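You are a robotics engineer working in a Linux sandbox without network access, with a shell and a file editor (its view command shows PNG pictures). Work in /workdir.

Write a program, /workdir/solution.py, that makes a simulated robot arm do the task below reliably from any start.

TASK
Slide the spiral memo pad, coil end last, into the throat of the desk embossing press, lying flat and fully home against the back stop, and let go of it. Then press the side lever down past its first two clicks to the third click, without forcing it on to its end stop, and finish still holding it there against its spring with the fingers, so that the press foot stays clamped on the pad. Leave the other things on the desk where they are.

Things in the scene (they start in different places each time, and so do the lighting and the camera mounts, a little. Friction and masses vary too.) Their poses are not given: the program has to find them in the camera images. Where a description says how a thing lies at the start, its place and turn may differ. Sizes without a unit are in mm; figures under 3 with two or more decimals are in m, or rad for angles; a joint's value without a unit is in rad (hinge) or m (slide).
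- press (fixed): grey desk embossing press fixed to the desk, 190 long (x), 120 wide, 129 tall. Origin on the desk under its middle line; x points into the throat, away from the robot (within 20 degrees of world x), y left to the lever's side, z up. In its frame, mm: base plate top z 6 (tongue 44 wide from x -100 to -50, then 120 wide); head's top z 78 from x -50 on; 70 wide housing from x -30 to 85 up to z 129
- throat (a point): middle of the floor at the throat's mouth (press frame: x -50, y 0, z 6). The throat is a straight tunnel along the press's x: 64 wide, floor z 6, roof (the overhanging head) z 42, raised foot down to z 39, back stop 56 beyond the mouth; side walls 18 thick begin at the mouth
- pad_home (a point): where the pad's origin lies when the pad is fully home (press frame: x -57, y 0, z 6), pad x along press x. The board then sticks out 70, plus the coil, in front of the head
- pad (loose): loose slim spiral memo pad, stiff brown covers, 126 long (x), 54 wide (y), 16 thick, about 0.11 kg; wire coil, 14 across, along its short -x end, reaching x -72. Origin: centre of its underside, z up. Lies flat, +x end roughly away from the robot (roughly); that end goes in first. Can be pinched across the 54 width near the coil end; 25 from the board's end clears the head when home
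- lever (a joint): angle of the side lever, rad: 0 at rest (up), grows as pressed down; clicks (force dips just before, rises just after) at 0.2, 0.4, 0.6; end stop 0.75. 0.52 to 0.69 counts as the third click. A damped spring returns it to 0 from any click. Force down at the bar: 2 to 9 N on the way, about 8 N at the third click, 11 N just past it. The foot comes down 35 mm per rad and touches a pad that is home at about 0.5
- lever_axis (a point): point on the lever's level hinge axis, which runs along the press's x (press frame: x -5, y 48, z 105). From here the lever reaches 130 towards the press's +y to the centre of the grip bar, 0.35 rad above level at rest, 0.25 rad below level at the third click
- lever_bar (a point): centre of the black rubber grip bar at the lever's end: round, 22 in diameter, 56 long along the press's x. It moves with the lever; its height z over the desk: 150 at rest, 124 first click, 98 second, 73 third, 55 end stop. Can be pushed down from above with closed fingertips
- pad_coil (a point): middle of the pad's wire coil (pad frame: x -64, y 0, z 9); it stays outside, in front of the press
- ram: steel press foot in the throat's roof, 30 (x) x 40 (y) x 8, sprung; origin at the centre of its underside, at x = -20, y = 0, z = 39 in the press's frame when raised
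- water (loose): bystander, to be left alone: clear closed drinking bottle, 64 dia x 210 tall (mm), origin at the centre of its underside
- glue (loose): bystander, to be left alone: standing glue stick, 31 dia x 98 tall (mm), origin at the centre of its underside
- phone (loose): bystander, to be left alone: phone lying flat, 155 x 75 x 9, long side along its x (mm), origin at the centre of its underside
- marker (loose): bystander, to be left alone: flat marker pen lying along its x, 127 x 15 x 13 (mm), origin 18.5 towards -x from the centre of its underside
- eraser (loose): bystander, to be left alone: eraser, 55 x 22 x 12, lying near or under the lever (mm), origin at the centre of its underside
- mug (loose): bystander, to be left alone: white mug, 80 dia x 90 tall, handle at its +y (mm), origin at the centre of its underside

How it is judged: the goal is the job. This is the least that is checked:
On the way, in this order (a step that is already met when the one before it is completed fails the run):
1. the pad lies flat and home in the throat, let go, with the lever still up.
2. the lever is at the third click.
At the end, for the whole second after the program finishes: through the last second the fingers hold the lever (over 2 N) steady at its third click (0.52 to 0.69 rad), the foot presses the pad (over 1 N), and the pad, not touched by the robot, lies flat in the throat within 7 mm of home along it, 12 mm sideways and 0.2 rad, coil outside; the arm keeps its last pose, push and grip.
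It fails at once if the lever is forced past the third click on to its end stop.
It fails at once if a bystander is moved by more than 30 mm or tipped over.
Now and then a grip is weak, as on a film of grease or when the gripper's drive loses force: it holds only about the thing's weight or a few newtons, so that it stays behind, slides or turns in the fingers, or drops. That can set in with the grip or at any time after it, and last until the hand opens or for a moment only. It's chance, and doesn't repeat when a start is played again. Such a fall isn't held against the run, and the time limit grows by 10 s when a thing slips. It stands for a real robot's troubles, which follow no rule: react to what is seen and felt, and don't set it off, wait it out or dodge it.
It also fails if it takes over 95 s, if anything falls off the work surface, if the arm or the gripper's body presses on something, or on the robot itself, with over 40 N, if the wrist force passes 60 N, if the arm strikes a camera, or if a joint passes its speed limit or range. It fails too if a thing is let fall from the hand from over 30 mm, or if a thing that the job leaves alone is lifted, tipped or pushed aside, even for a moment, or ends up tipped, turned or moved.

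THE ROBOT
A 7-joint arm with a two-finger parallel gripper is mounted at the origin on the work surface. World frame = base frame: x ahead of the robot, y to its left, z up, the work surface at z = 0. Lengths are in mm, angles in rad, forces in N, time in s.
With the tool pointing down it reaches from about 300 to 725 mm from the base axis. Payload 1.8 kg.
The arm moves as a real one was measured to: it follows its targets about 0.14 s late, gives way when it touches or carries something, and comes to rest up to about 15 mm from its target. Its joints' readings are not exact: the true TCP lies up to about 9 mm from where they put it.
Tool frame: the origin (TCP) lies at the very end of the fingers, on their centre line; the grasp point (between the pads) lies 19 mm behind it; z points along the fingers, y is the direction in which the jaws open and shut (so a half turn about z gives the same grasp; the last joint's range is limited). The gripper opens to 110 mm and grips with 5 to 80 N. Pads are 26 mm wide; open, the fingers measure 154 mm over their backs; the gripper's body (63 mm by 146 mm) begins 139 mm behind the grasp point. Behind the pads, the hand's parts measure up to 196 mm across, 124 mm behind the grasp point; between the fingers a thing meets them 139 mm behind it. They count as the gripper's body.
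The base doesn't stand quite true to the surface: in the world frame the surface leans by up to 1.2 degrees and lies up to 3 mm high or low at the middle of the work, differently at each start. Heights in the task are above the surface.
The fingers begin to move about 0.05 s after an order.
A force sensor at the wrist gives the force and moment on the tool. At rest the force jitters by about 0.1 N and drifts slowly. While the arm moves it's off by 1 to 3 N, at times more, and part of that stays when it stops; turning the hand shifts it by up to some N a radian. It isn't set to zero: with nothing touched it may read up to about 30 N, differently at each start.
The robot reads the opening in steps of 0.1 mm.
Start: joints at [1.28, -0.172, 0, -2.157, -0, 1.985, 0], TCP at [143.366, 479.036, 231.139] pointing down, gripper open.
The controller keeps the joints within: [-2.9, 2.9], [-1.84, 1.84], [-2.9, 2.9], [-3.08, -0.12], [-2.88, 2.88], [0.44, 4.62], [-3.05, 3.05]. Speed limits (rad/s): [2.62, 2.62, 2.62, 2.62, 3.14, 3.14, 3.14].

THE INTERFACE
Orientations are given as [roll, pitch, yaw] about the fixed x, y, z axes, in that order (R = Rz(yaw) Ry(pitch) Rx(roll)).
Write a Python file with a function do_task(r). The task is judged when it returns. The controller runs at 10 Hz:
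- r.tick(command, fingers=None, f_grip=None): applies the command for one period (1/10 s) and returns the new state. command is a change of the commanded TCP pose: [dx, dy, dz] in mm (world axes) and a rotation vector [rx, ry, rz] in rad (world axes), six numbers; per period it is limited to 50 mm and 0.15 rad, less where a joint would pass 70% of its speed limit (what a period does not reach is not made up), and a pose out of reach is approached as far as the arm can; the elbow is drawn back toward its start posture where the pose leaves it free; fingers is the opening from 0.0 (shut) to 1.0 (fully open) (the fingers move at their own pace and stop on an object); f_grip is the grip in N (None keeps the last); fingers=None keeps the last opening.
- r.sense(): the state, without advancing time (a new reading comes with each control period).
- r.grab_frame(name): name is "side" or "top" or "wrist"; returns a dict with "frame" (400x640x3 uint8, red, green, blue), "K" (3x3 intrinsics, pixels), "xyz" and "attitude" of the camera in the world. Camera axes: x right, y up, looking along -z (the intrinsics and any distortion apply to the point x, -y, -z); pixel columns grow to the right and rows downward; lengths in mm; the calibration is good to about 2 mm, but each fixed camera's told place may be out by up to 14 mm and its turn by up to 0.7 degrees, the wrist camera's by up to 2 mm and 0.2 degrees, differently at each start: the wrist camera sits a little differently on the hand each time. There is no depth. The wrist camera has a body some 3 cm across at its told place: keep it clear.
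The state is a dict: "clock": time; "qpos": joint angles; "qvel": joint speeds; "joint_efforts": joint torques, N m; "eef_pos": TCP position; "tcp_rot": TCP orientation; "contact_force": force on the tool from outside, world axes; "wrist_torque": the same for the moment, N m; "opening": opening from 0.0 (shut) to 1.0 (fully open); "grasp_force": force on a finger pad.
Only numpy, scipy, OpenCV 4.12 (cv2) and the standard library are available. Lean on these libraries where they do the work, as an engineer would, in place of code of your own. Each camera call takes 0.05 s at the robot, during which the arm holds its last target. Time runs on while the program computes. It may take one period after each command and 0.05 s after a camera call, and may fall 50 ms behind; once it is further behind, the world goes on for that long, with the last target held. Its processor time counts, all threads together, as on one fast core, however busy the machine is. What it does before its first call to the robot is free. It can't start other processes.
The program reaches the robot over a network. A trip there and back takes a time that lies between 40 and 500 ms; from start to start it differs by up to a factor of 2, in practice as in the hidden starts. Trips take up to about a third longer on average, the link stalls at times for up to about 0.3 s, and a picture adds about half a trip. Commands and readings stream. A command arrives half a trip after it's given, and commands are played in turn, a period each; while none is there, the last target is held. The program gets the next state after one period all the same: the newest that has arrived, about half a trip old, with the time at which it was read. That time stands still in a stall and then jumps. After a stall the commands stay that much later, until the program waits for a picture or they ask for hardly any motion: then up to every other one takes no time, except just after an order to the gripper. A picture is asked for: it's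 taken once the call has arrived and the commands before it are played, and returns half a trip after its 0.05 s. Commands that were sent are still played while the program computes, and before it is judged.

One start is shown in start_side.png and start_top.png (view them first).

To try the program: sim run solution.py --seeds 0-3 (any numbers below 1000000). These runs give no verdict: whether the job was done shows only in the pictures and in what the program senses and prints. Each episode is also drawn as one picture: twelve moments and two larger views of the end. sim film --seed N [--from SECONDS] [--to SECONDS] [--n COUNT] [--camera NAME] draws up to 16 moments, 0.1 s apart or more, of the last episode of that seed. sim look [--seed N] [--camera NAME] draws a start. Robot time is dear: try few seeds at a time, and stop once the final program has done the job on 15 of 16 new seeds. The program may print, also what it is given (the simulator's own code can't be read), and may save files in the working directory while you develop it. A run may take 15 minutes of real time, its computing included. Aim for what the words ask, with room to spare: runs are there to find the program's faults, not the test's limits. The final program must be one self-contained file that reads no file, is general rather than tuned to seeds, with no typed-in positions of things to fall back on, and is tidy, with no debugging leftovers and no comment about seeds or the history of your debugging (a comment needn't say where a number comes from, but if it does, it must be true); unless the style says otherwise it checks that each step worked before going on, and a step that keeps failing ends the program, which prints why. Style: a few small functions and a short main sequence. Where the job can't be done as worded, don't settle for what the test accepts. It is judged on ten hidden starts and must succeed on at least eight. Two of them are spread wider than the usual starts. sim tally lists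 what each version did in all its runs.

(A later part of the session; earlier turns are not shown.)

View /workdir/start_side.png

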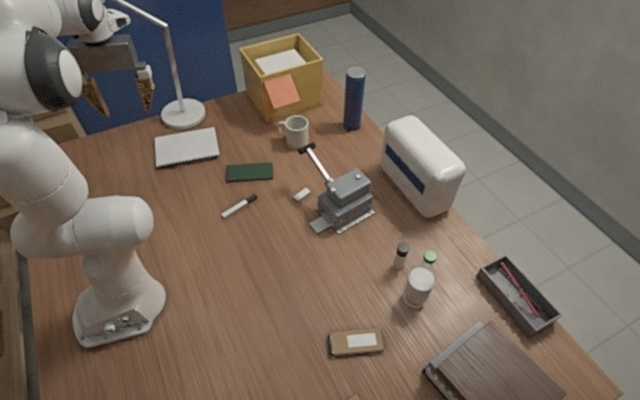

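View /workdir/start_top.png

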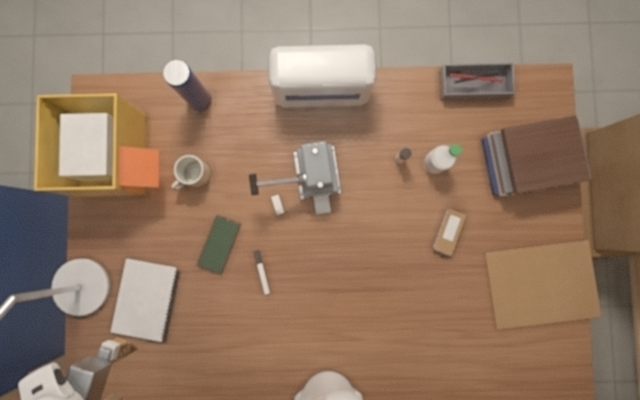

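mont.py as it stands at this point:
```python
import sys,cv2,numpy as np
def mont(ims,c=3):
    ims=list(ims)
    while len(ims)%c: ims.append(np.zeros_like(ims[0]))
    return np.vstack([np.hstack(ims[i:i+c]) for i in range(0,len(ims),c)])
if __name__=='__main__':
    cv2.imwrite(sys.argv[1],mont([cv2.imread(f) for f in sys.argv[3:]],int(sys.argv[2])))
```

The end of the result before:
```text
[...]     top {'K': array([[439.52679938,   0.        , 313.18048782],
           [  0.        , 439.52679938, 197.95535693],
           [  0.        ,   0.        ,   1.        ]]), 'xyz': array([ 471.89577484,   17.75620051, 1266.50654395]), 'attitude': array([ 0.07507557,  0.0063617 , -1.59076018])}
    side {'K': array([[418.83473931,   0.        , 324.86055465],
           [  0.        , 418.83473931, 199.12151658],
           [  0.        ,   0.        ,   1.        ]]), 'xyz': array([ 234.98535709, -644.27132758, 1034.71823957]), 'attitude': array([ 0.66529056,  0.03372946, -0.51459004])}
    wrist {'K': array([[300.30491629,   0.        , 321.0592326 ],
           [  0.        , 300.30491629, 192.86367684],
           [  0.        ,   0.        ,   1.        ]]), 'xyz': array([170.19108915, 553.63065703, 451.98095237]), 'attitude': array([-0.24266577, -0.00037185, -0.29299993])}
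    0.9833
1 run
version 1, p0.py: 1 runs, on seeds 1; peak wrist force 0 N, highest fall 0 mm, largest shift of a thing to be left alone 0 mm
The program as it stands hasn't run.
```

```bash
cd /workdir; cat > t.py <<E
import pickle,numpy as np,cv2
from scipy.spatial.transform import Rotation as Rot
from mont import mont
s,F=pickle.load(open('d/p0.pkl','rb'))
def bp(f,u,v,z):
    R=Rot.from_euler('xyz',f['attitude']).as_matrix()@np.diag([1,-1,-1])
    d=R@np.linalg.solve(f['K'],[u,v,1]); return f['xyz']+d*(z-f['xyz'][2])/d[2]
f=F['top']
for p in [(449,243,16),(450,222,16),(447,265,16),(314,191,6),(241,169,150),(298,122,129),(398,179,98),(456,148,210),(148,172,120),(480,260,0),(476,142,30),(310,110,0)]: print(p,bp(f,*p).round())
ims=[cv2.resize(cv2.imread(f'pics/look_{i}.png')[100:310,200:500],None,fx=3,fy=3,interpolation=cv2.INTER_CUBIC) for i in (1,2,7,8,11,12)]
cv2.imwrite('m.png',mont(ims,2))
E
python3 t.py
```

View /workdir/m.png

```text
(449, 243, 16) [ 431. -357.   16.]
(450, 222, 16) [ 490. -363.   16.]
(447, 265, 16) [ 369. -349.   16.]
(314, 191, 6) [587.  21.   6.]
(241, 169, 150) [634. 207. 150.]
(298, 122, 129) [759.  59. 129.]
(398, 179, 98) [ 606. -204.   98.]
(456, 148, 210) [ 666. -326.  210.]
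(148, 172, 120) [636. 457. 120.]
(480, 260, 0) [ 380. -448.    0.]
(476, 142, 30) [ 715. -442.   30.]
(310, 110, 0) [826.  28.   0.]
```

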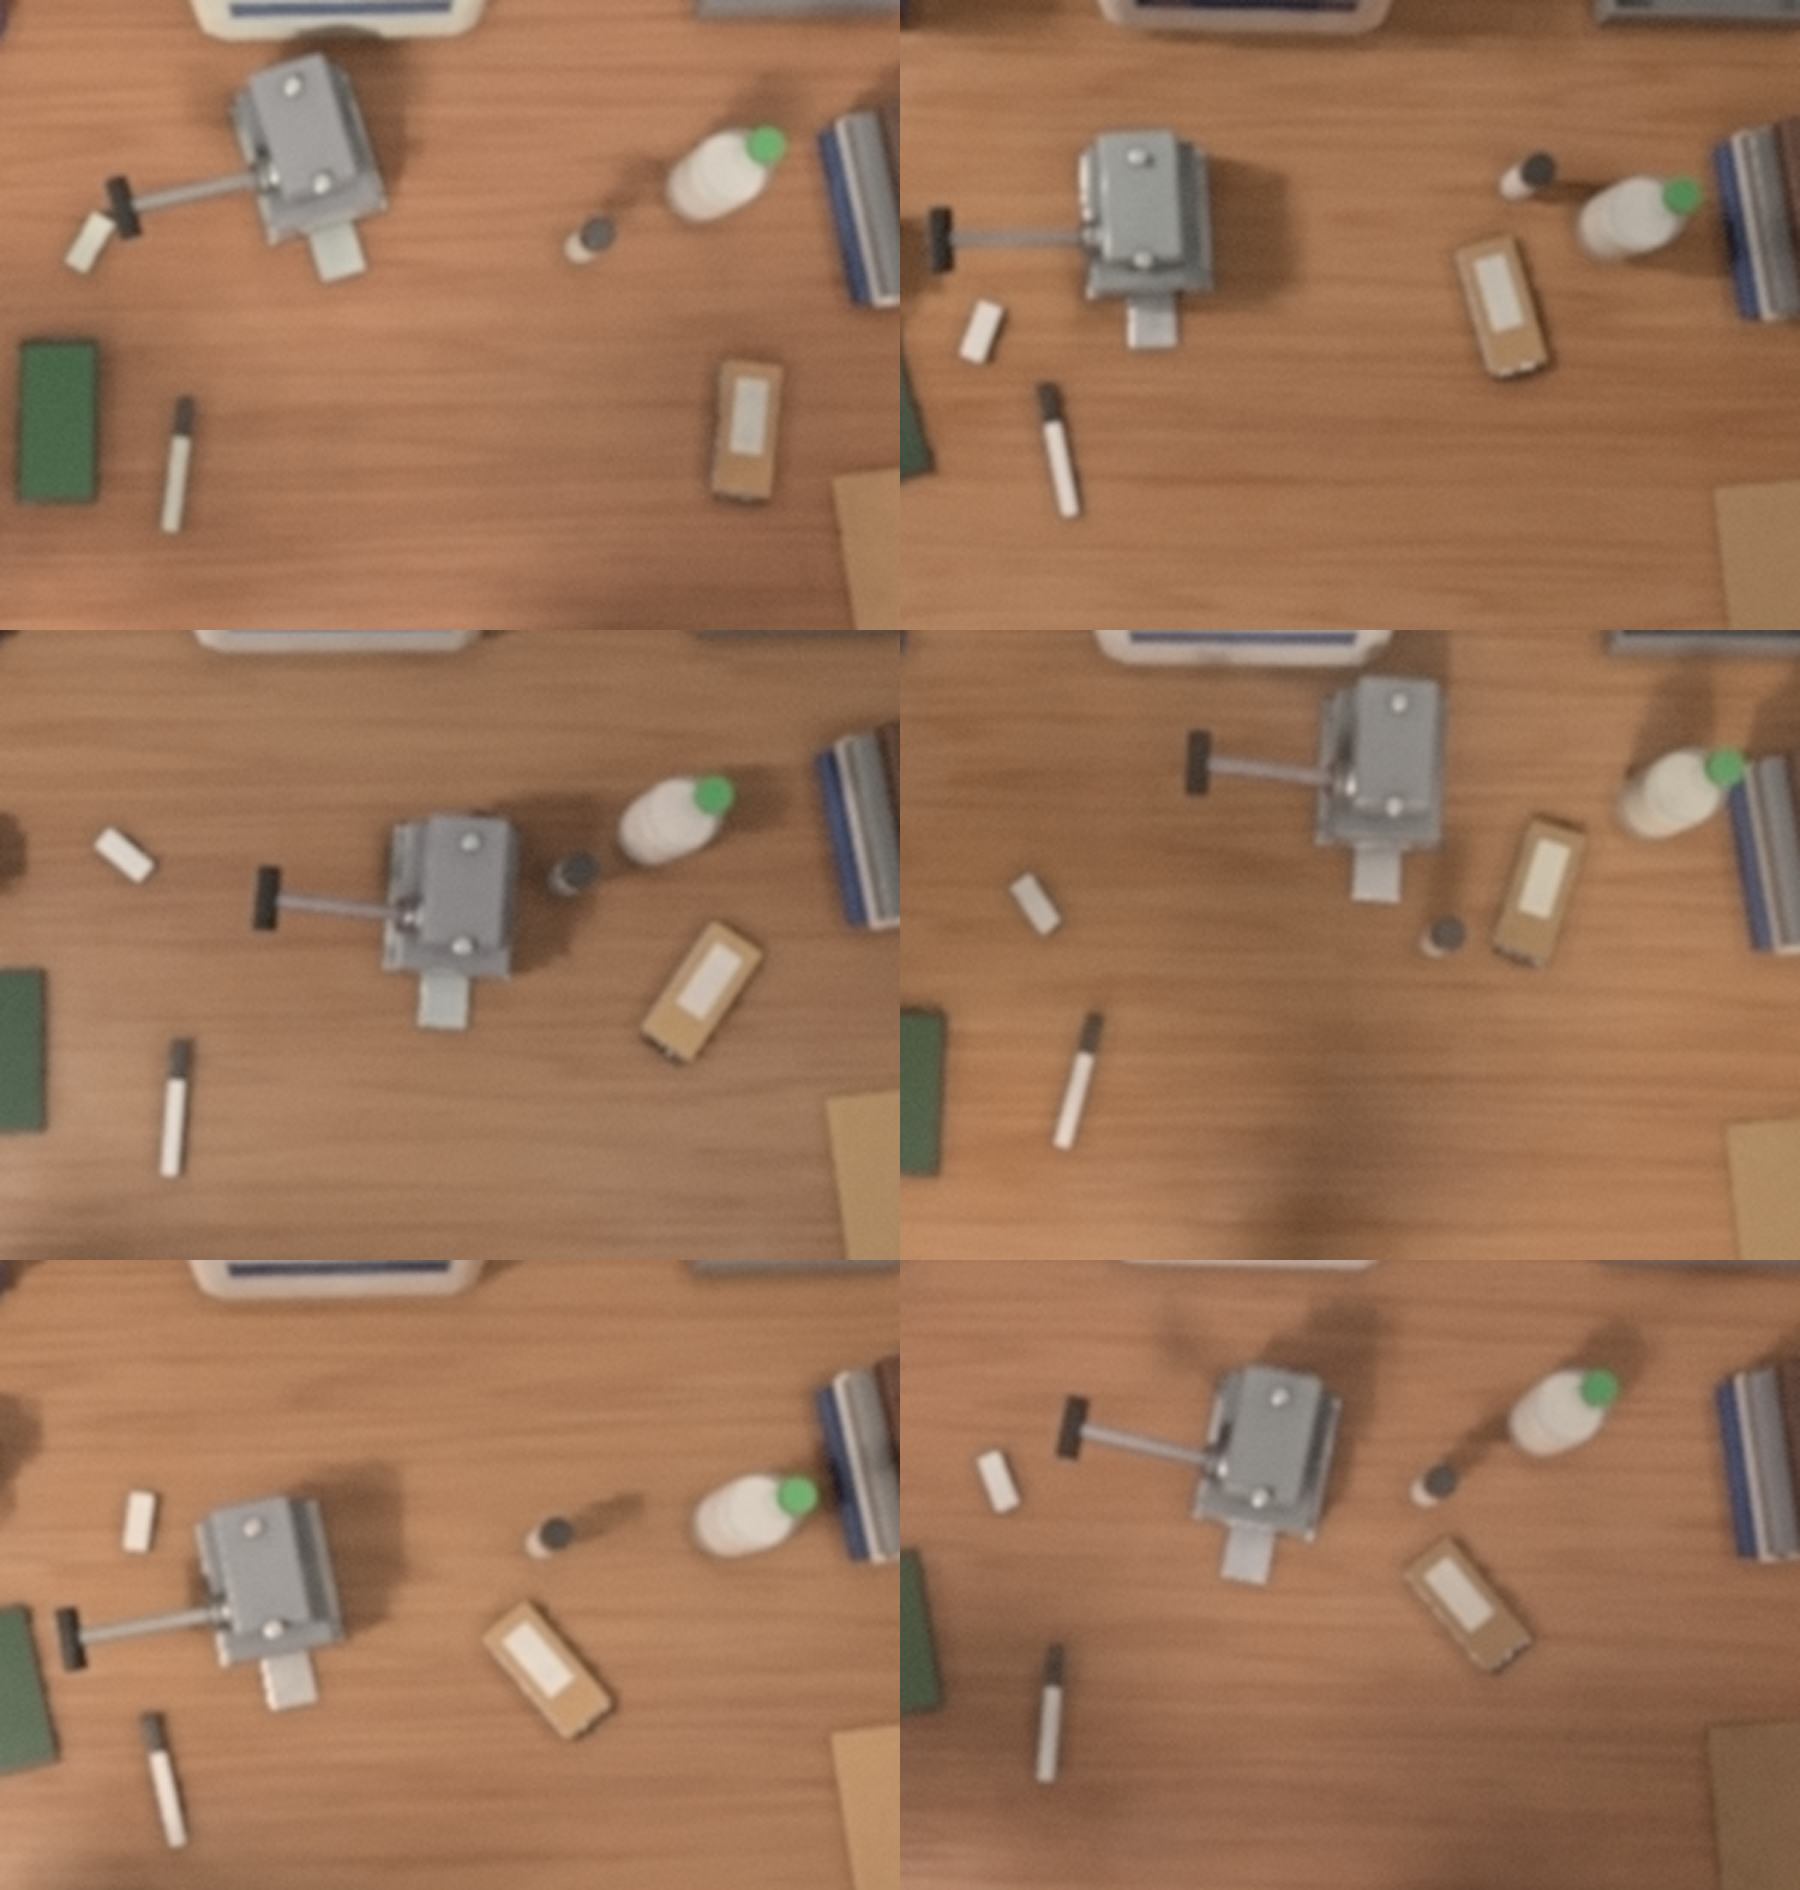

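```bash
cd /workdir; cat > p1.py <<E
import pickle,time,numpy as np
from scipy.spatial.transform import Rotation as Rot
def down(y): return Rot.from_euler('xyz',[np.pi,0,y])
def do_task(r):
    s=r.sense(); C=dict(p=s['eef_pos'].copy(),R=Rot.from_euler('xyz',s['tcp_rot'])); L=[];F=[]
    def step(p,R,**k):
        s=r.tick(np.r_[p-C['p'],(R*C['R'].inv()).as_rotvec()],**k); C['p']=p;C['R']=R;L.append((p,R.as_euler('xyz'),s));return s
    def wait(n,**k):
        for i in range(n): s=step(C['p'],C['R'],**(k if i==0 else {}))
        return s
    def move(p,y,v=250):
        p0,R0=C['p'],C['R'];p=np.array(p,float);w=(down(y)*R0.inv()).as_rotvec()
        n=int(max(np.linalg.norm(p-p0)/v,np.linalg.norm(w)/.7)*10)+3
        for i in range(1,n+1):
            a=.5-.5*np.cos(np.pi*i/n); step(p0+a*(p-p0),Rot.from_rotvec(a*w)*R0)
    def snap(n):
        s=wait(8);f=r.grab_frame('wrist');F.append((n,r.sense(),f));print(n,s['clock'],r.sense()['clock'],(s['eef_pos']-C['p']).round(1),(Rot.from_euler('xyz',s['tcp_rot'])*C['R'].inv()).as_rotvec().round(3))
    move([450,60,240],.27);snap('a')
    move([450,-15,100],.27);snap('b')
    move([500,0,40],.27);snap('c')
    move([580,20,200],.27);snap('d')
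    move([634,207,220],.27+1.57);wait(3,fingers=0);snap('e')
    move([400,-350,150],-.1);wait(3,fingers=.75);snap('f')
    move([393,-353,50],-.1);snap('g')
    move([400,-200,25],0);snap('h')
    f0=r.sense()['contact_force']
    for i in range(50):
        s=step(C['p']-[0,0,1],C['R'])
        if s['contact_force'][2]-f0[2]>8:break
    snap('i')
    move(C['p']+[0,0,30],0);wait(5)
    for i in range(10): step(C['p']+[0,1,0],C['R'])
    for i in range(15): step(C['p']-[0,1,0],C['R'])
    wait(8)
    pickle.dump((L,F),open('/workdir/d/p1.pkl','wb'))
E
sim run p1.py --seeds 1; cat > t.py <<E
import pickle,numpy as np,cv2
from mont import mont
from scipy.spatial.transform import Rotation as Rot
np.set_printoptions(suppress=True,linewidth=200,precision=1)
L,F=pickle.load(open('d/p1.pkl','rb'))
cv2.imwrite('m.png',mont([f['frame'][...,::-1] for n,s,f in F],3))
for i,(p,e,s) in enumerate(L):
  if i<45 or i>len(L)-105: print(i,'%.2f'%s['clock'],p,s['eef_pos'],s['contact_force'],'%.2f'%s['opening'])
for n,s,f in F:
    R=Rot.from_euler('xyz',s['tcp_rot']);print(n,R.inv().apply(f['xyz']-s['eef_pos']),(R.inv()*Rot.from_euler('xyz',f['attitude'])).as_euler('xyz')*1000)
E
python3 t.py
```

View /workdir/m.png

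```text
seed 1: ran (31.97 s)
  peaks (forces smoothed over 0.04 s; joint_speed as a share of its limit): {'wrist_N': 11.28, 'joint_speed': 0.27}
  printed:
    a 3.0 3.3583 [-6.1 -1.  -2.3] [-0.009 -0.    -0.005]
    b 5.0583 5.425 [-2.  -0.7 -2. ] [-0.015  0.009 -0.004]
    c 6.825 7.1917 [-3.5 -1.1 -3.7] [-0.015  0.004 -0.005]
    d 8.9833 9.35 [-3.5 -0.4 -3.4] [-0.006 -0.005  0.019]
    e 12.95 13.3083 [-3.1  0.2 -3.6] [ 0.008 -0.003 -0.014]
    f 17.4083 17.7667 [-5.7  4.9 -1.1] [-0.003  0.007  0.022]
    g 19.2667 19.625 [-2.6  1.5 -5.7] [-0.005  0.019 -0.003]
    h 21.3167 21.6917 [ 3.3  1.5 -6. ] [0.013 0.011 0.012]
    i 25.8833 26.2583 [-0.1  0.7 15. ] [ 0.006 -0.002  0.007]
seed 1 drawn, picture: /workdir/pics/film_2_1.png
1 run
0 0.00 [145.5 477.1 231.1] [144.  479.  231.1] [ 0.7 -4.4 -2. ] 1.00
1 0.10 [149.7 471.3 231.2] [144.  479.  231.1] [ 0.9 -4.4 -2. ] 1.00
2 0.20 [156.7 461.7 231.4] [144.1 479.  231.1] [ 0.5 -4.4 -2.1] 1.00
3 0.29 [166.3 448.5 231.7] [144.8 478.8 231. ] [ 0.3 -4.3 -1.9] 1.00
4 0.40 [178.3 432.1 232.1] [147.5 477.1 230.2] [ 0.2 -4.1 -1. ] 1.00
5 0.50 [192.6 412.5 232.5] [153.1 472.9 228.2] [-0.2 -2.4 -1.3] 1.00
6 0.60 [208.8 390.4 232.9] [162.1 464.6 226.2] [-0.  -2.9 -2.1] 1.00
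7 0.70 [226.6 365.9 233.5] [174.1 451.9 225.4] [ 0.6 -3.4 -3.7] 1.00
8 0.79 [245.8 339.7 234. ] [187.7 436.3 225.9] [-0.  -3.3 -2.3] 1.00
9 0.90 [265.9 312.2 234.6] [206.1 413.3 227.5] [ 0.1 -3.2 -2.1] 1.00
10 1.00 [286.6 283.8 235.2] [224.7 388.7 229.2] [ 0.4 -4.6 -0.4] 1.00
11 1.10 [307.5 255.2 235.8] [244.4 361.9 230.7] [-1.8 -3.8 -2. ] 1.00
12 1.19 [328.1 226.9 236.4] [263.  335.9 231.7] [-0.5 -4.2 -3.1] 1.00
13 1.30 [348.2 199.4 237. ] [285.4 304.1 232.6] [-0.5 -4.3  0.4] 1.00
14 1.40 [367.4 173.1 237.6] [306.2 274.4 233.2] [ 1.7 -3.5 -2.8] 1.00
15 1.50 [385.2 148.7 238.1] [326.6 245.  233.7] [ 0.2 -4.7 -2.4] 1.00
16 1.60 [401.4 126.5 238.6] [346.  216.4 234.1] [-0.7 -1.6 -3.6] 1.00
17 1.70 [415.7 107.  239. ] [362.3 188.2 232.8] [-1.  -5.6 -2.8] 1.00
18 1.80 [427.7  90.5 239.3] [375.7 161.8 232.3] [-0.8 -3.4 -0.5] 1.00
19 1.90 [437.3  77.3 239.6] [388.1 138.5 233.9] [ 0.5 -4.1 -0.5] 1.00
20 2.00 [444.3  67.8 239.8] [400.3 118.3 236.5] [ 0.  -4.6 -2.8] 1.00
21 2.10 [448.6  62.  240. ] [412.2 100.5 238.4] [ 0.1 -4.7 -2. ] 1.00
22 2.20 [450.  60. 240.] [423.   85.3 239.2] [ 1.3 -3.9 -3.2] 1.00
23 2.30 [450.  60. 240.] [431.9  73.1 238.9] [ 1.5 -4.4 -1.7] 1.00
24 2.40 [450.  60. 240.] [438.5  64.3 238.1] [ 0.6 -5.6 -0.8] 1.00
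25 2.50 [450.  60. 240.] [442.5  58.9 237.2] [ 0.8 -4.6 -2. ] 1.00
26 2.59 [450.  60. 240.] [444.   57.3 236.6] [ 0.3 -4.2 -2.1] 1.00
27 2.70 [450.  60. 240.] [444.2  57.8 236.6] [-0.  -4.5 -1.8] 1.00
28 2.80 [450.  60. 240.] [444.   58.7 236.9] [-0.2 -4.3 -1.9] 1.00
29 2.90 [450.  60. 240.] [443.9  59.1 237.4] [-0.2 -4.2 -2.2] 1.00
30 3.00 [450.  60. 240.] [443.9  59.  237.7] [-0.5 -4.4 -1.9] 1.00
31 3.46 [450.   57.7 235.8] [443.7  58.2 237.6] [-0.1 -4.5 -1.8] 1.00
32 3.56 [450.   51.2 223.6] [443.7  58.1 237.5] [ 0.  -4.4 -2.1] 1.00
33 3.66 [450.   41.2 205. ] [443.8  58.1 237.4] [-0.3 -4.2 -2.2] 1.00
34 3.76 [450.   29.  182.2] [445.   57.  236.6] [ 0.1 -3.7 -1.7] 1.00
35 3.86 [450.   16.  157.8] [448.   53.2 231.7] [-0.4 -3.5 -1. ] 1.00
36 3.96 [450.    3.8 135. ] [450.8  45.7 218.9] [-0.9 -3.6 -2.7] 1.00
37 4.06 [450.   -6.2 116.4] [452.2  35.1 198.6] [ 1.1 -3.  -0.7] 1.00
38 4.16 [450.  -12.7 104.2] [452.2  22.2 173.7] [ 0.9 -4.1 -0.9] 1.00
39 4.26 [450. -15. 100.] [451.1   8.9 148.2] [ 0.4 -6.3 -2.4] 1.00
40 4.36 [450. -15. 100.] [449.4  -2.8 125.9] [ 1.6 -5.5 -0.8] 1.00
41 4.46 [450. -15. 100.] [447.9 -11.4 109.3] [-0.3 -5.1 -2.9] 1.00
42 4.56 [450. -15. 100.] [447.  -16.3  99.9] [ 0.4 -5.  -2.5] 1.00
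43 4.66 [450. -15. 100.] [447.2 -17.9  97.1] [ 0.4 -5.  -2.6] 1.00
44 4.76 [450. -15. 100.] [447.6 -17.4  97.3] [ 0.2 -4.7 -1.7] 1.00
169 19.07 [ 393. -353.   50.] [ 390.1 -351.8   44.4] [-0.2 -4.6 -1.8] 0.75
170 19.17 [ 393. -353.   50.] [ 390.3 -351.7   44.4] [-0.4 -4.7 -1.8] 0.75
171 19.27 [ 393. -353.   50.] [ 390.4 -351.5   44.3] [-0.2 -4.7 -2. ] 0.75
172 19.73 [ 393.2 -348.4   49.2] [ 390.8 -351.1   44.1] [-0.3 -4.3 -2. ] 0.75
173 19.82 [ 393.8 -335.1   47.1] [ 390.8 -351.1   44.1] [-0.2 -4.5 -1.9] 0.75
174 19.93 [ 394.8 -314.8   43.8] [ 391.  -350.9   44.1] [-0.4 -4.8 -2.3] 0.75
175 20.02 [ 395.9 -289.8   39.7] [ 392.2 -349.4   44. ] [-0.9 -4.9 -2.1] 0.75
176 20.12 [ 397.1 -263.2   35.3] [ 395.2 -343.5   42.5] [-1.1 -5.2 -1. ] 0.75
177 20.23 [ 398.2 -238.2   31.3] [ 398.2 -330.3   38.6] [ 0.2 -3.8 -0.8] 0.75
178 20.32 [ 399.2 -217.9   27.9] [ 401.  -309.3   33.4] [ 0.2 -6.2 -2. ] 0.75
179 20.43 [ 399.8 -204.6   25.8] [ 403.7 -282.5   28.2] [ 1.7 -3.2 -3.8] 0.75
180 20.52 [ 400. -200.   25.] [ 405.9 -253.7   23.9] [ 0.1 -3.2 -2.1] 0.75
181 20.62 [ 400. -200.   25.] [ 406.9 -227.8   20.7] [-1.  -5.6 -2.4] 0.75
182 20.73 [ 400. -200.   25.] [ 406.5 -208.9   18.7] [ 0.4 -3.5 -2.1] 0.75
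183 20.82 [ 400. -200.   25.] [ 405.  -199.2   18. ] [-0.3 -3.2 -1.8] 0.75
184 20.92 [ 400. -200.   25.] [ 403.6 -197.3   18.2] [-0.8 -4.5 -2.4] 0.75
185 21.02 [ 400. -200.   25.] [ 403.3 -197.7   18.8] [ 0.1 -4.4 -1.9] 0.75
186 21.12 [ 400. -200.   25.] [ 403.4 -198.2   19. ] [-0.1 -4.4 -2. ] 0.75
187 21.23 [ 400. -200.   25.] [ 403.3 -198.4   19. ] [-0.1 -4.6 -2.4] 0.75
188 21.32 [ 400. -200.   25.] [ 403.3 -198.5   19. ] [-0.3 -4.6 -1.9] 0.75
189 21.79 [ 400. -200.   24.] [ 403.1 -198.9   19. ] [ 0.1 -4.2 -2.1] 0.75
190 21.89 [ 400. -200.   23.] [ 403.1 -198.9   19. ] [-0.  -4.4 -2.2] 0.75
191 21.99 [ 400. -200.   22.] [ 403.1 -198.9   19. ] [-0.1 -4.4 -1.8] 0.75
192 22.09 [ 400. -200.   21.] [ 403.2 -199.    19. ] [ 0.  -4.3 -1.9] 0.75
193 22.19 [ 400. -200.   20.] [ 403.3 -199.1   18.9] [ 0.1 -4.2 -1.9] 0.75
194 22.29 [ 400. -200.   19.] [ 403.1 -199.2   18.5] [ 0.1 -4.4 -1.8] 0.75
195 22.39 [ 400. -200.   18.] [ 402.7 -199.2   18.1] [ 0.  -4.3 -1.9] 0.75
196 22.49 [ 400. -200.   17.] [ 402.4 -199.1   17.6] [-0.1 -4.5 -1.5] 0.75
197 22.59 [ 400. -200.   16.] [ 402.1 -199.1   17.2] [ 0.1 -4.1 -1.5] 0.75
198 22.69 [ 400. -200.   15.] [ 401.8 -199.    16.8] [ 0.1 -4.6 -1.5] 0.75
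199 22.79 [ 400. -200.   14.] [ 401.6 -199.    16.3] [ 0.  -4.3 -1.9] 0.75
200 22.89 [ 400. -200.   13.] [ 401.3 -199.    16. ] [ 0.3 -4.  -2. ] 0.75
201 22.99 [ 400. -200.   12.] [ 401.  -199.    15.5] [ 0.2 -4.2 -1.7] 0.75
202 23.09 [ 400. -200.   11.] [ 400.8 -199.    15.2] [-0.2 -4.  -2.1] 0.75
203 23.19 [ 400. -200.   10.] [ 400.5 -198.9   14.8] [ 0.1 -4.3 -1.9] 0.75
204 23.28 [ 400. -200.    9.] [ 400.3 -198.9   14.4] [-0.3 -4.  -1.6] 0.75
205 23.39 [ 400. -200.    8.] [ 400.  -198.9   14. ] [-0.2 -4.4 -1.8] 0.75
206 23.49 [ 400. -200.    7.] [ 399.9 -198.9   13.5] [ 0.1 -4.8 -2. ] 0.75
207 23.59 [ 400. -200.    6.] [ 399.7 -198.9   12.7] [-0.3 -4.3 -1.6] 0.75
208 23.68 [ 400. -200.    5.] [ 399.7 -198.9   11.8] [-0.2 -4.1 -1.9] 0.75
209 23.79 [ 400. -200.    4.] [ 399.6 -199.    10.7] [-0.  -4.6 -1.6] 0.75
210 23.89 [ 400. -200.    3.] [ 399.6 -199.     9.6] [ 0.1 -4.4 -1.9] 0.75
211 23.99 [ 400. -200.    2.] [ 399.6 -199.1    8.5] [ 0.2 -3.7 -1.9] 0.75
212 24.09 [ 400. -200.    1.] [ 399.6 -199.1    7.5] [-0.2 -4.2 -2. ] 0.75
213 24.19 [ 400. -200.    0.] [ 399.8 -199.2    6.8] [-1.  -3.9  1.1] 0.75
214 24.29 [ 400. -200.   -1.] [ 399.8 -199.2    6.8] [-1.1 -3.9  1.2] 0.75
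215 24.39 [ 400. -200.   -2.] [ 399.8 -199.2    6.8] [-1.3 -3.8  1.3] 0.75
216 24.49 [ 400. -200.   -3.] [ 399.8 -199.2    6.7] [-1.  -3.5  1.9] 0.75
217 24.59 [ 400. -200.   -4.] [ 399.8 -199.2    6.6] [-1.6 -3.6  2.4] 0.75
218 24.69 [ 400. -200.   -5.] [ 399.8 -199.2    6.5] [-1.7 -3.3  3.3] 0.75
219 24.79 [ 400. -200.   -6.] [ 399.8 -199.2    6.5] [-1.8 -3.1  4.2] 0.75
220 24.89 [ 400. -200.   -7.] [ 399.9 -199.3    6.4] [-2.3 -3.1  5. ] 0.75
221 24.99 [ 400. -200.   -8.] [ 399.9 -199.3    6.3] [-2.3 -2.8  5.5] 0.75
222 25.09 [ 400. -200.   -9.] [ 399.9 -199.3    6.2] [-2.3 -2.9  6.7] 0.75
223 25.19 [ 400. -200.   -9.] [ 399.9 -199.3    6.1] [-2.6 -2.8  7.3] 0.75
224 25.29 [ 400. -200.   -9.] [ 399.9 -199.3    6.1] [-2.9 -2.4  8.4] 0.75
225 25.39 [ 400. -200.   -9.] [ 399.9 -199.3    6. ] [-3.5 -2.3  8.9] 0.75
226 25.49 [ 400. -200.   -9.] [ 399.9 -199.3    6. ] [-3.3 -2.4  8.7] 0.75
227 25.59 [ 400. -200.   -9.] [ 399.9 -199.3    6. ] [-3.4 -2.2  8.9] 0.75
228 25.69 [ 400. -200.   -9.] [ 399.9 -199.3    6. ] [-3.2 -2.2  8.8] 0.75
229 25.79 [ 400. -200.   -9.] [ 399.9 -199.3    6. ] [-3.2 -2.4  8.7] 0.75
230 25.88 [ 400. -200.   -9.] [ 399.9 -199.3    6. ] [-3.2 -2.4  8.8] 0.75
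231 26.36 [ 400.  -200.    -4.6] [ 399.9 -199.3    6. ] [-3.1 -2.2  8.7] 0.75
232 26.46 [ 400. -200.    6.] [ 399.9 -199.3    6. ] [-3.2 -2.4  9. ] 0.75
233 26.56 [ 400.  -200.    16.6] [ 399.9 -199.3    6. ] [-3.3 -2.4  8.8] 0.75
234 26.66 [ 400. -200.   21.] [ 400.  -199.3    6. ] [-3.1 -2.4  8.5] 0.75
235 26.76 [ 400. -200.   21.] [ 399.9 -199.3    6.7] [-1.6 -3.4  1.8] 0.75
236 26.86 [ 400. -200.   21.] [ 399.8 -199.2    7.9] [-0.3 -4.2 -2. ] 0.75
237 26.96 [ 400. -200.   21.] [ 400.1 -199.3    9.8] [-0.4 -4.2 -1.7] 0.75
238 27.06 [ 400. -200.   21.] [ 400.6 -199.6   11.7] [-0.2 -3.8 -1.7] 0.75
239 27.16 [ 400. -200.   21.] [ 400.8 -199.8   12.7] [ 0.1 -4.3 -1.9] 0.75
240 27.25 [ 400. -199.   21.] [ 400.8 -199.8   13. ] [-0.2 -4.4 -1.9] 0.75
241 27.36 [ 400. -198.   21.] [ 400.8 -199.8   13. ] [-0.1 -4.5 -2.1] 0.75
242 27.46 [ 400. -197.   21.] [ 400.8 -199.7   12.9] [-0.3 -4.6 -2.2] 0.75
243 27.56 [ 400. -196.   21.] [ 400.9 -199.4   12.9] [ 0.1 -4.6 -2.1] 0.75
244 27.66 [ 400. -195.   21.] [ 401.1 -198.8   12.9] [-0.3 -4.8 -2.4] 0.75
245 27.76 [ 400. -194.   21.] [ 401.3 -198.1   12.9] [-0.4 -4.6 -2. ] 0.75
246 27.86 [ 400. -193.   21.] [ 401.6 -197.4   12.9] [-0.1 -4.3 -1.9] 0.75
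247 27.96 [ 400. -192.   21.] [ 401.9 -196.7   12.9] [-0.1 -4.3 -1.6] 0.75
248 28.06 [ 400. -191.   21.] [ 402.2 -195.9   12.8] [-0.2 -4.3 -2. ] 0.75
249 28.16 [ 400. -190.   21.] [ 402.4 -195.2   12.8] [-0.  -4.2 -2. ] 0.75
250 28.26 [ 400. -191.   21.] [ 402.7 -194.4   12.8] [-0.4 -4.6 -1.9] 0.75
251 28.36 [ 400. -192.   21.] [ 403.  -193.6   12.9] [ 0.2 -4.6 -2.1] 0.75
252 28.46 [ 400. -193.   21.] [ 403.3 -193.    12.9] [-0.  -4.5 -2. ] 0.75
253 28.56 [ 400. -194.   21.] [ 403.4 -192.8   13. ] [-0.1 -4.8 -2.1] 0.75
254 28.66 [ 400. -195.   21.] [ 403.4 -192.8   13. ] [-0.1 -4.6 -2.2] 0.75
255 28.76 [ 400. -196.   21.] [ 403.3 -193.    13. ] [-0.1 -4.4 -1.9] 0.75
256 28.86 [ 400. -197.   21.] [ 403.1 -193.4   13. ] [ 0.  -4.4 -1.7] 0.75
257 28.96 [ 400. -198.   21.] [ 402.8 -194.1   13. ] [-0.  -4.5 -1.9] 0.75
258 29.06 [ 400. -199.   21.] [ 402.5 -194.7   13. ] [ 0.  -4.3 -2.4] 0.75
259 29.16 [ 400. -200.   21.] [ 402.2 -195.4   13. ] [ 0.  -4.  -2.2] 0.75
260 29.26 [ 400. -201.   21.] [ 401.9 -196.    13. ] [-0.2 -4.2 -2.2] 0.75
261 29.36 [ 400. -202.   21.] [ 401.6 -196.6   13. ] [ 0.  -4.4 -2. ] 0.75
262 29.46 [ 400. -203.   21.] [ 401.3 -197.2   13. ] [ 0.  -4.3 -1.8] 0.75
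263 29.56 [ 400. -204.   21.] [ 401.  -197.8   13. ] [ 0.5 -4.2 -2. ] 0.75
264 29.66 [ 400. -205.   21.] [ 400.8 -198.4   13.1] [ 0.3 -4.2 -2.1] 0.75
265 29.76 [ 400. -205.   21.] [ 400.9 -199.1   13.3] [-0.3 -4.3 -2.1] 0.75
266 29.86 [ 400. -205.   21.] [ 401.  -199.9   13.5] [ 0.2 -4.1 -1.7] 0.75
267 29.96 [ 400. -205.   21.] [ 401.1 -200.6   13.8] [ 0.1 -4.2 -2.1] 0.75
268 30.06 [ 400. -205.   21.] [ 401.3 -201.    13.9] [-0.1 -4.3 -1.8] 0.75
269 30.15 [ 400. -205.   21.] [ 401.3 -201.1   14. ] [-0.3 -4.3 -1.7] 0.75
270 30.26 [ 400. -205.   21.] [ 401.3 -201.1   14. ] [-0.5 -4.4 -2. ] 0.75
271 30.36 [ 400. -205.   21.] [ 401.3 -201.1   14. ] [-0.3 -4.2 -2. ] 0.75
272 30.46 [ 400. -205.   21.] [ 401.3 -201.1   14. ] [-0.3 -4.2 -2. ] 0.75
a [  78.9    3.4 -221.1] [2899.5   -0.2 1571.6]
b [  79.     3.4 -220.7] [2898.6    0.4 1571.7]
c [  79.     3.6 -221. ] [2898.8    1.2 1571.7]
d [  79.     3.5 -220.9] [2898.9    0.8 1571.7]
e [  79.     3.5 -221. ] [2900.2    0.5 1571.9]
f [  79.     3.5 -220.9] [2899.     0.4 1571.6]
g [  79.     3.5 -220.9] [2898.4    1.3 1571.5]
h [  79.     3.3 -220.9] [2898.9    0.6 1571.3]
i [  79.     3.5 -220.9] [2898.9    0.6 1571.7]
```

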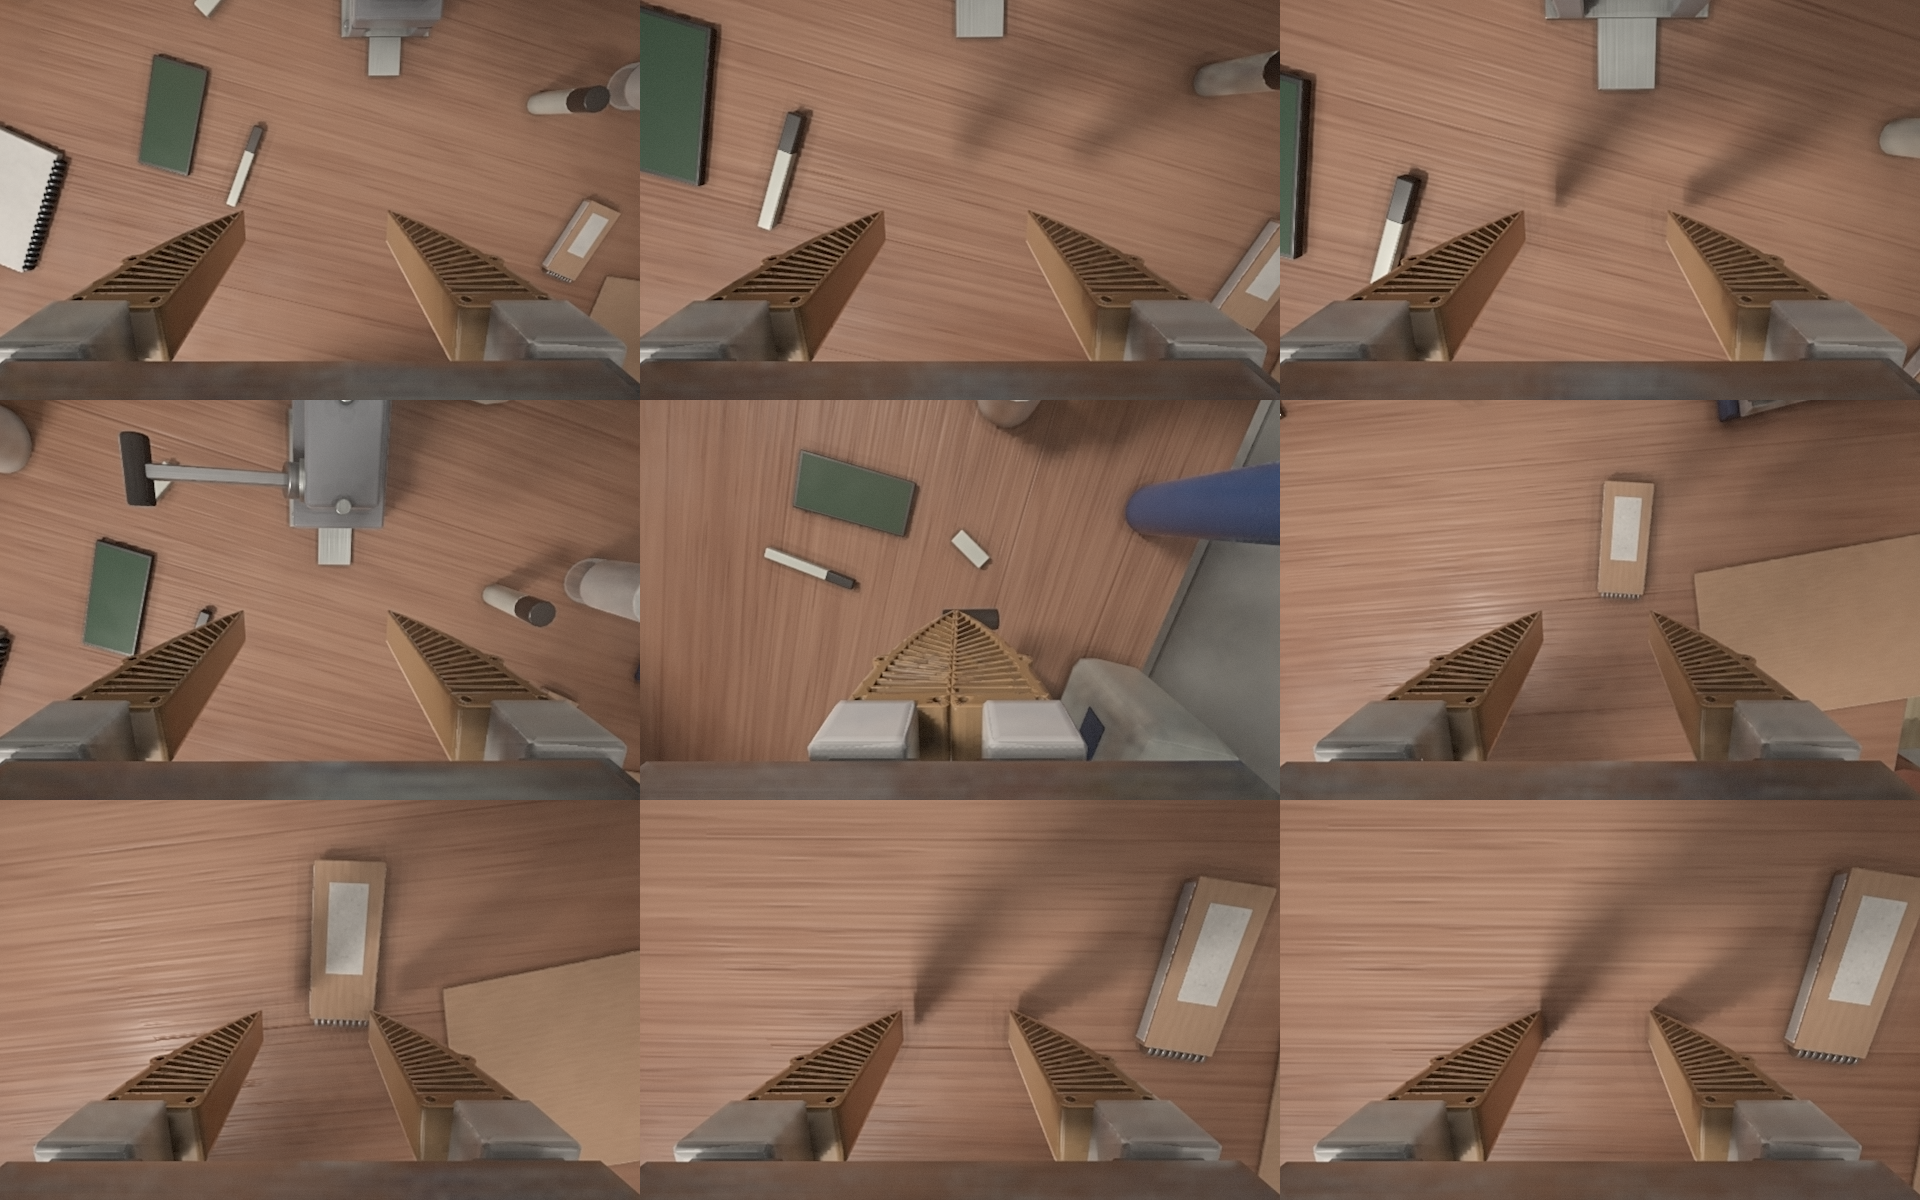

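```bash
cd /workdir; cat > t.py <<E
import pickle,numpy as np,cv2
from mont import mont
from scipy.spatial.transform import Rotation as Rot
L,F=pickle.load(open('d/p1.pkl','rb'));F={n:f for n,s,f in F}
def g(im):
    im=im.astype(np.float32)+8; return cv2.cvtColor(np.clip(200-np.log(im[...,0]/im[...,2])*250,0,255).astype(np.uint8),cv2.COLOR_GRAY2BGR)
ims=[]
for n,(y,x) in dict(d=(0,100),c=(0,200),g=(40,200)).items():
    im=F[n]['frame'][y:y+200,x:x+310]
    ims+=[cv2.resize(i,None,fx=3,fy=3,interpolation=cv2.INTER_CUBIC) for i in(im[...,::-1],g(im))]
cv2.imwrite('m.png',mont(ims,2))
def ortho(f,c,yaw,z):
    u,v=np.meshgrid((np.arange(500)-250)/5,(np.arange(900)-450)/5)
    P=np.stack([-v,-u,0*u],-1)@Rot.from_euler('z',yaw).as_matrix().T+[*c,z]
    R=Rot.from_euler('xyz',f['attitude']).as_matrix()@np.diag([1,-1,-1])
    q=(P-f['xyz'])@R@f['K'].T;q=(q[...,:2]/q[...,2:]).astype(np.float32)
    return cv2.remap(f['frame'][...,::-1],q,None,cv2.INTER_CUBIC)
cv2.imwrite('m2.png',mont([ortho(F[n],(455,-386),-.11,22) for n in 'fgi'],3))
E
python3 t.py
```

View /workdir/m.png

View /workdir/m2.png

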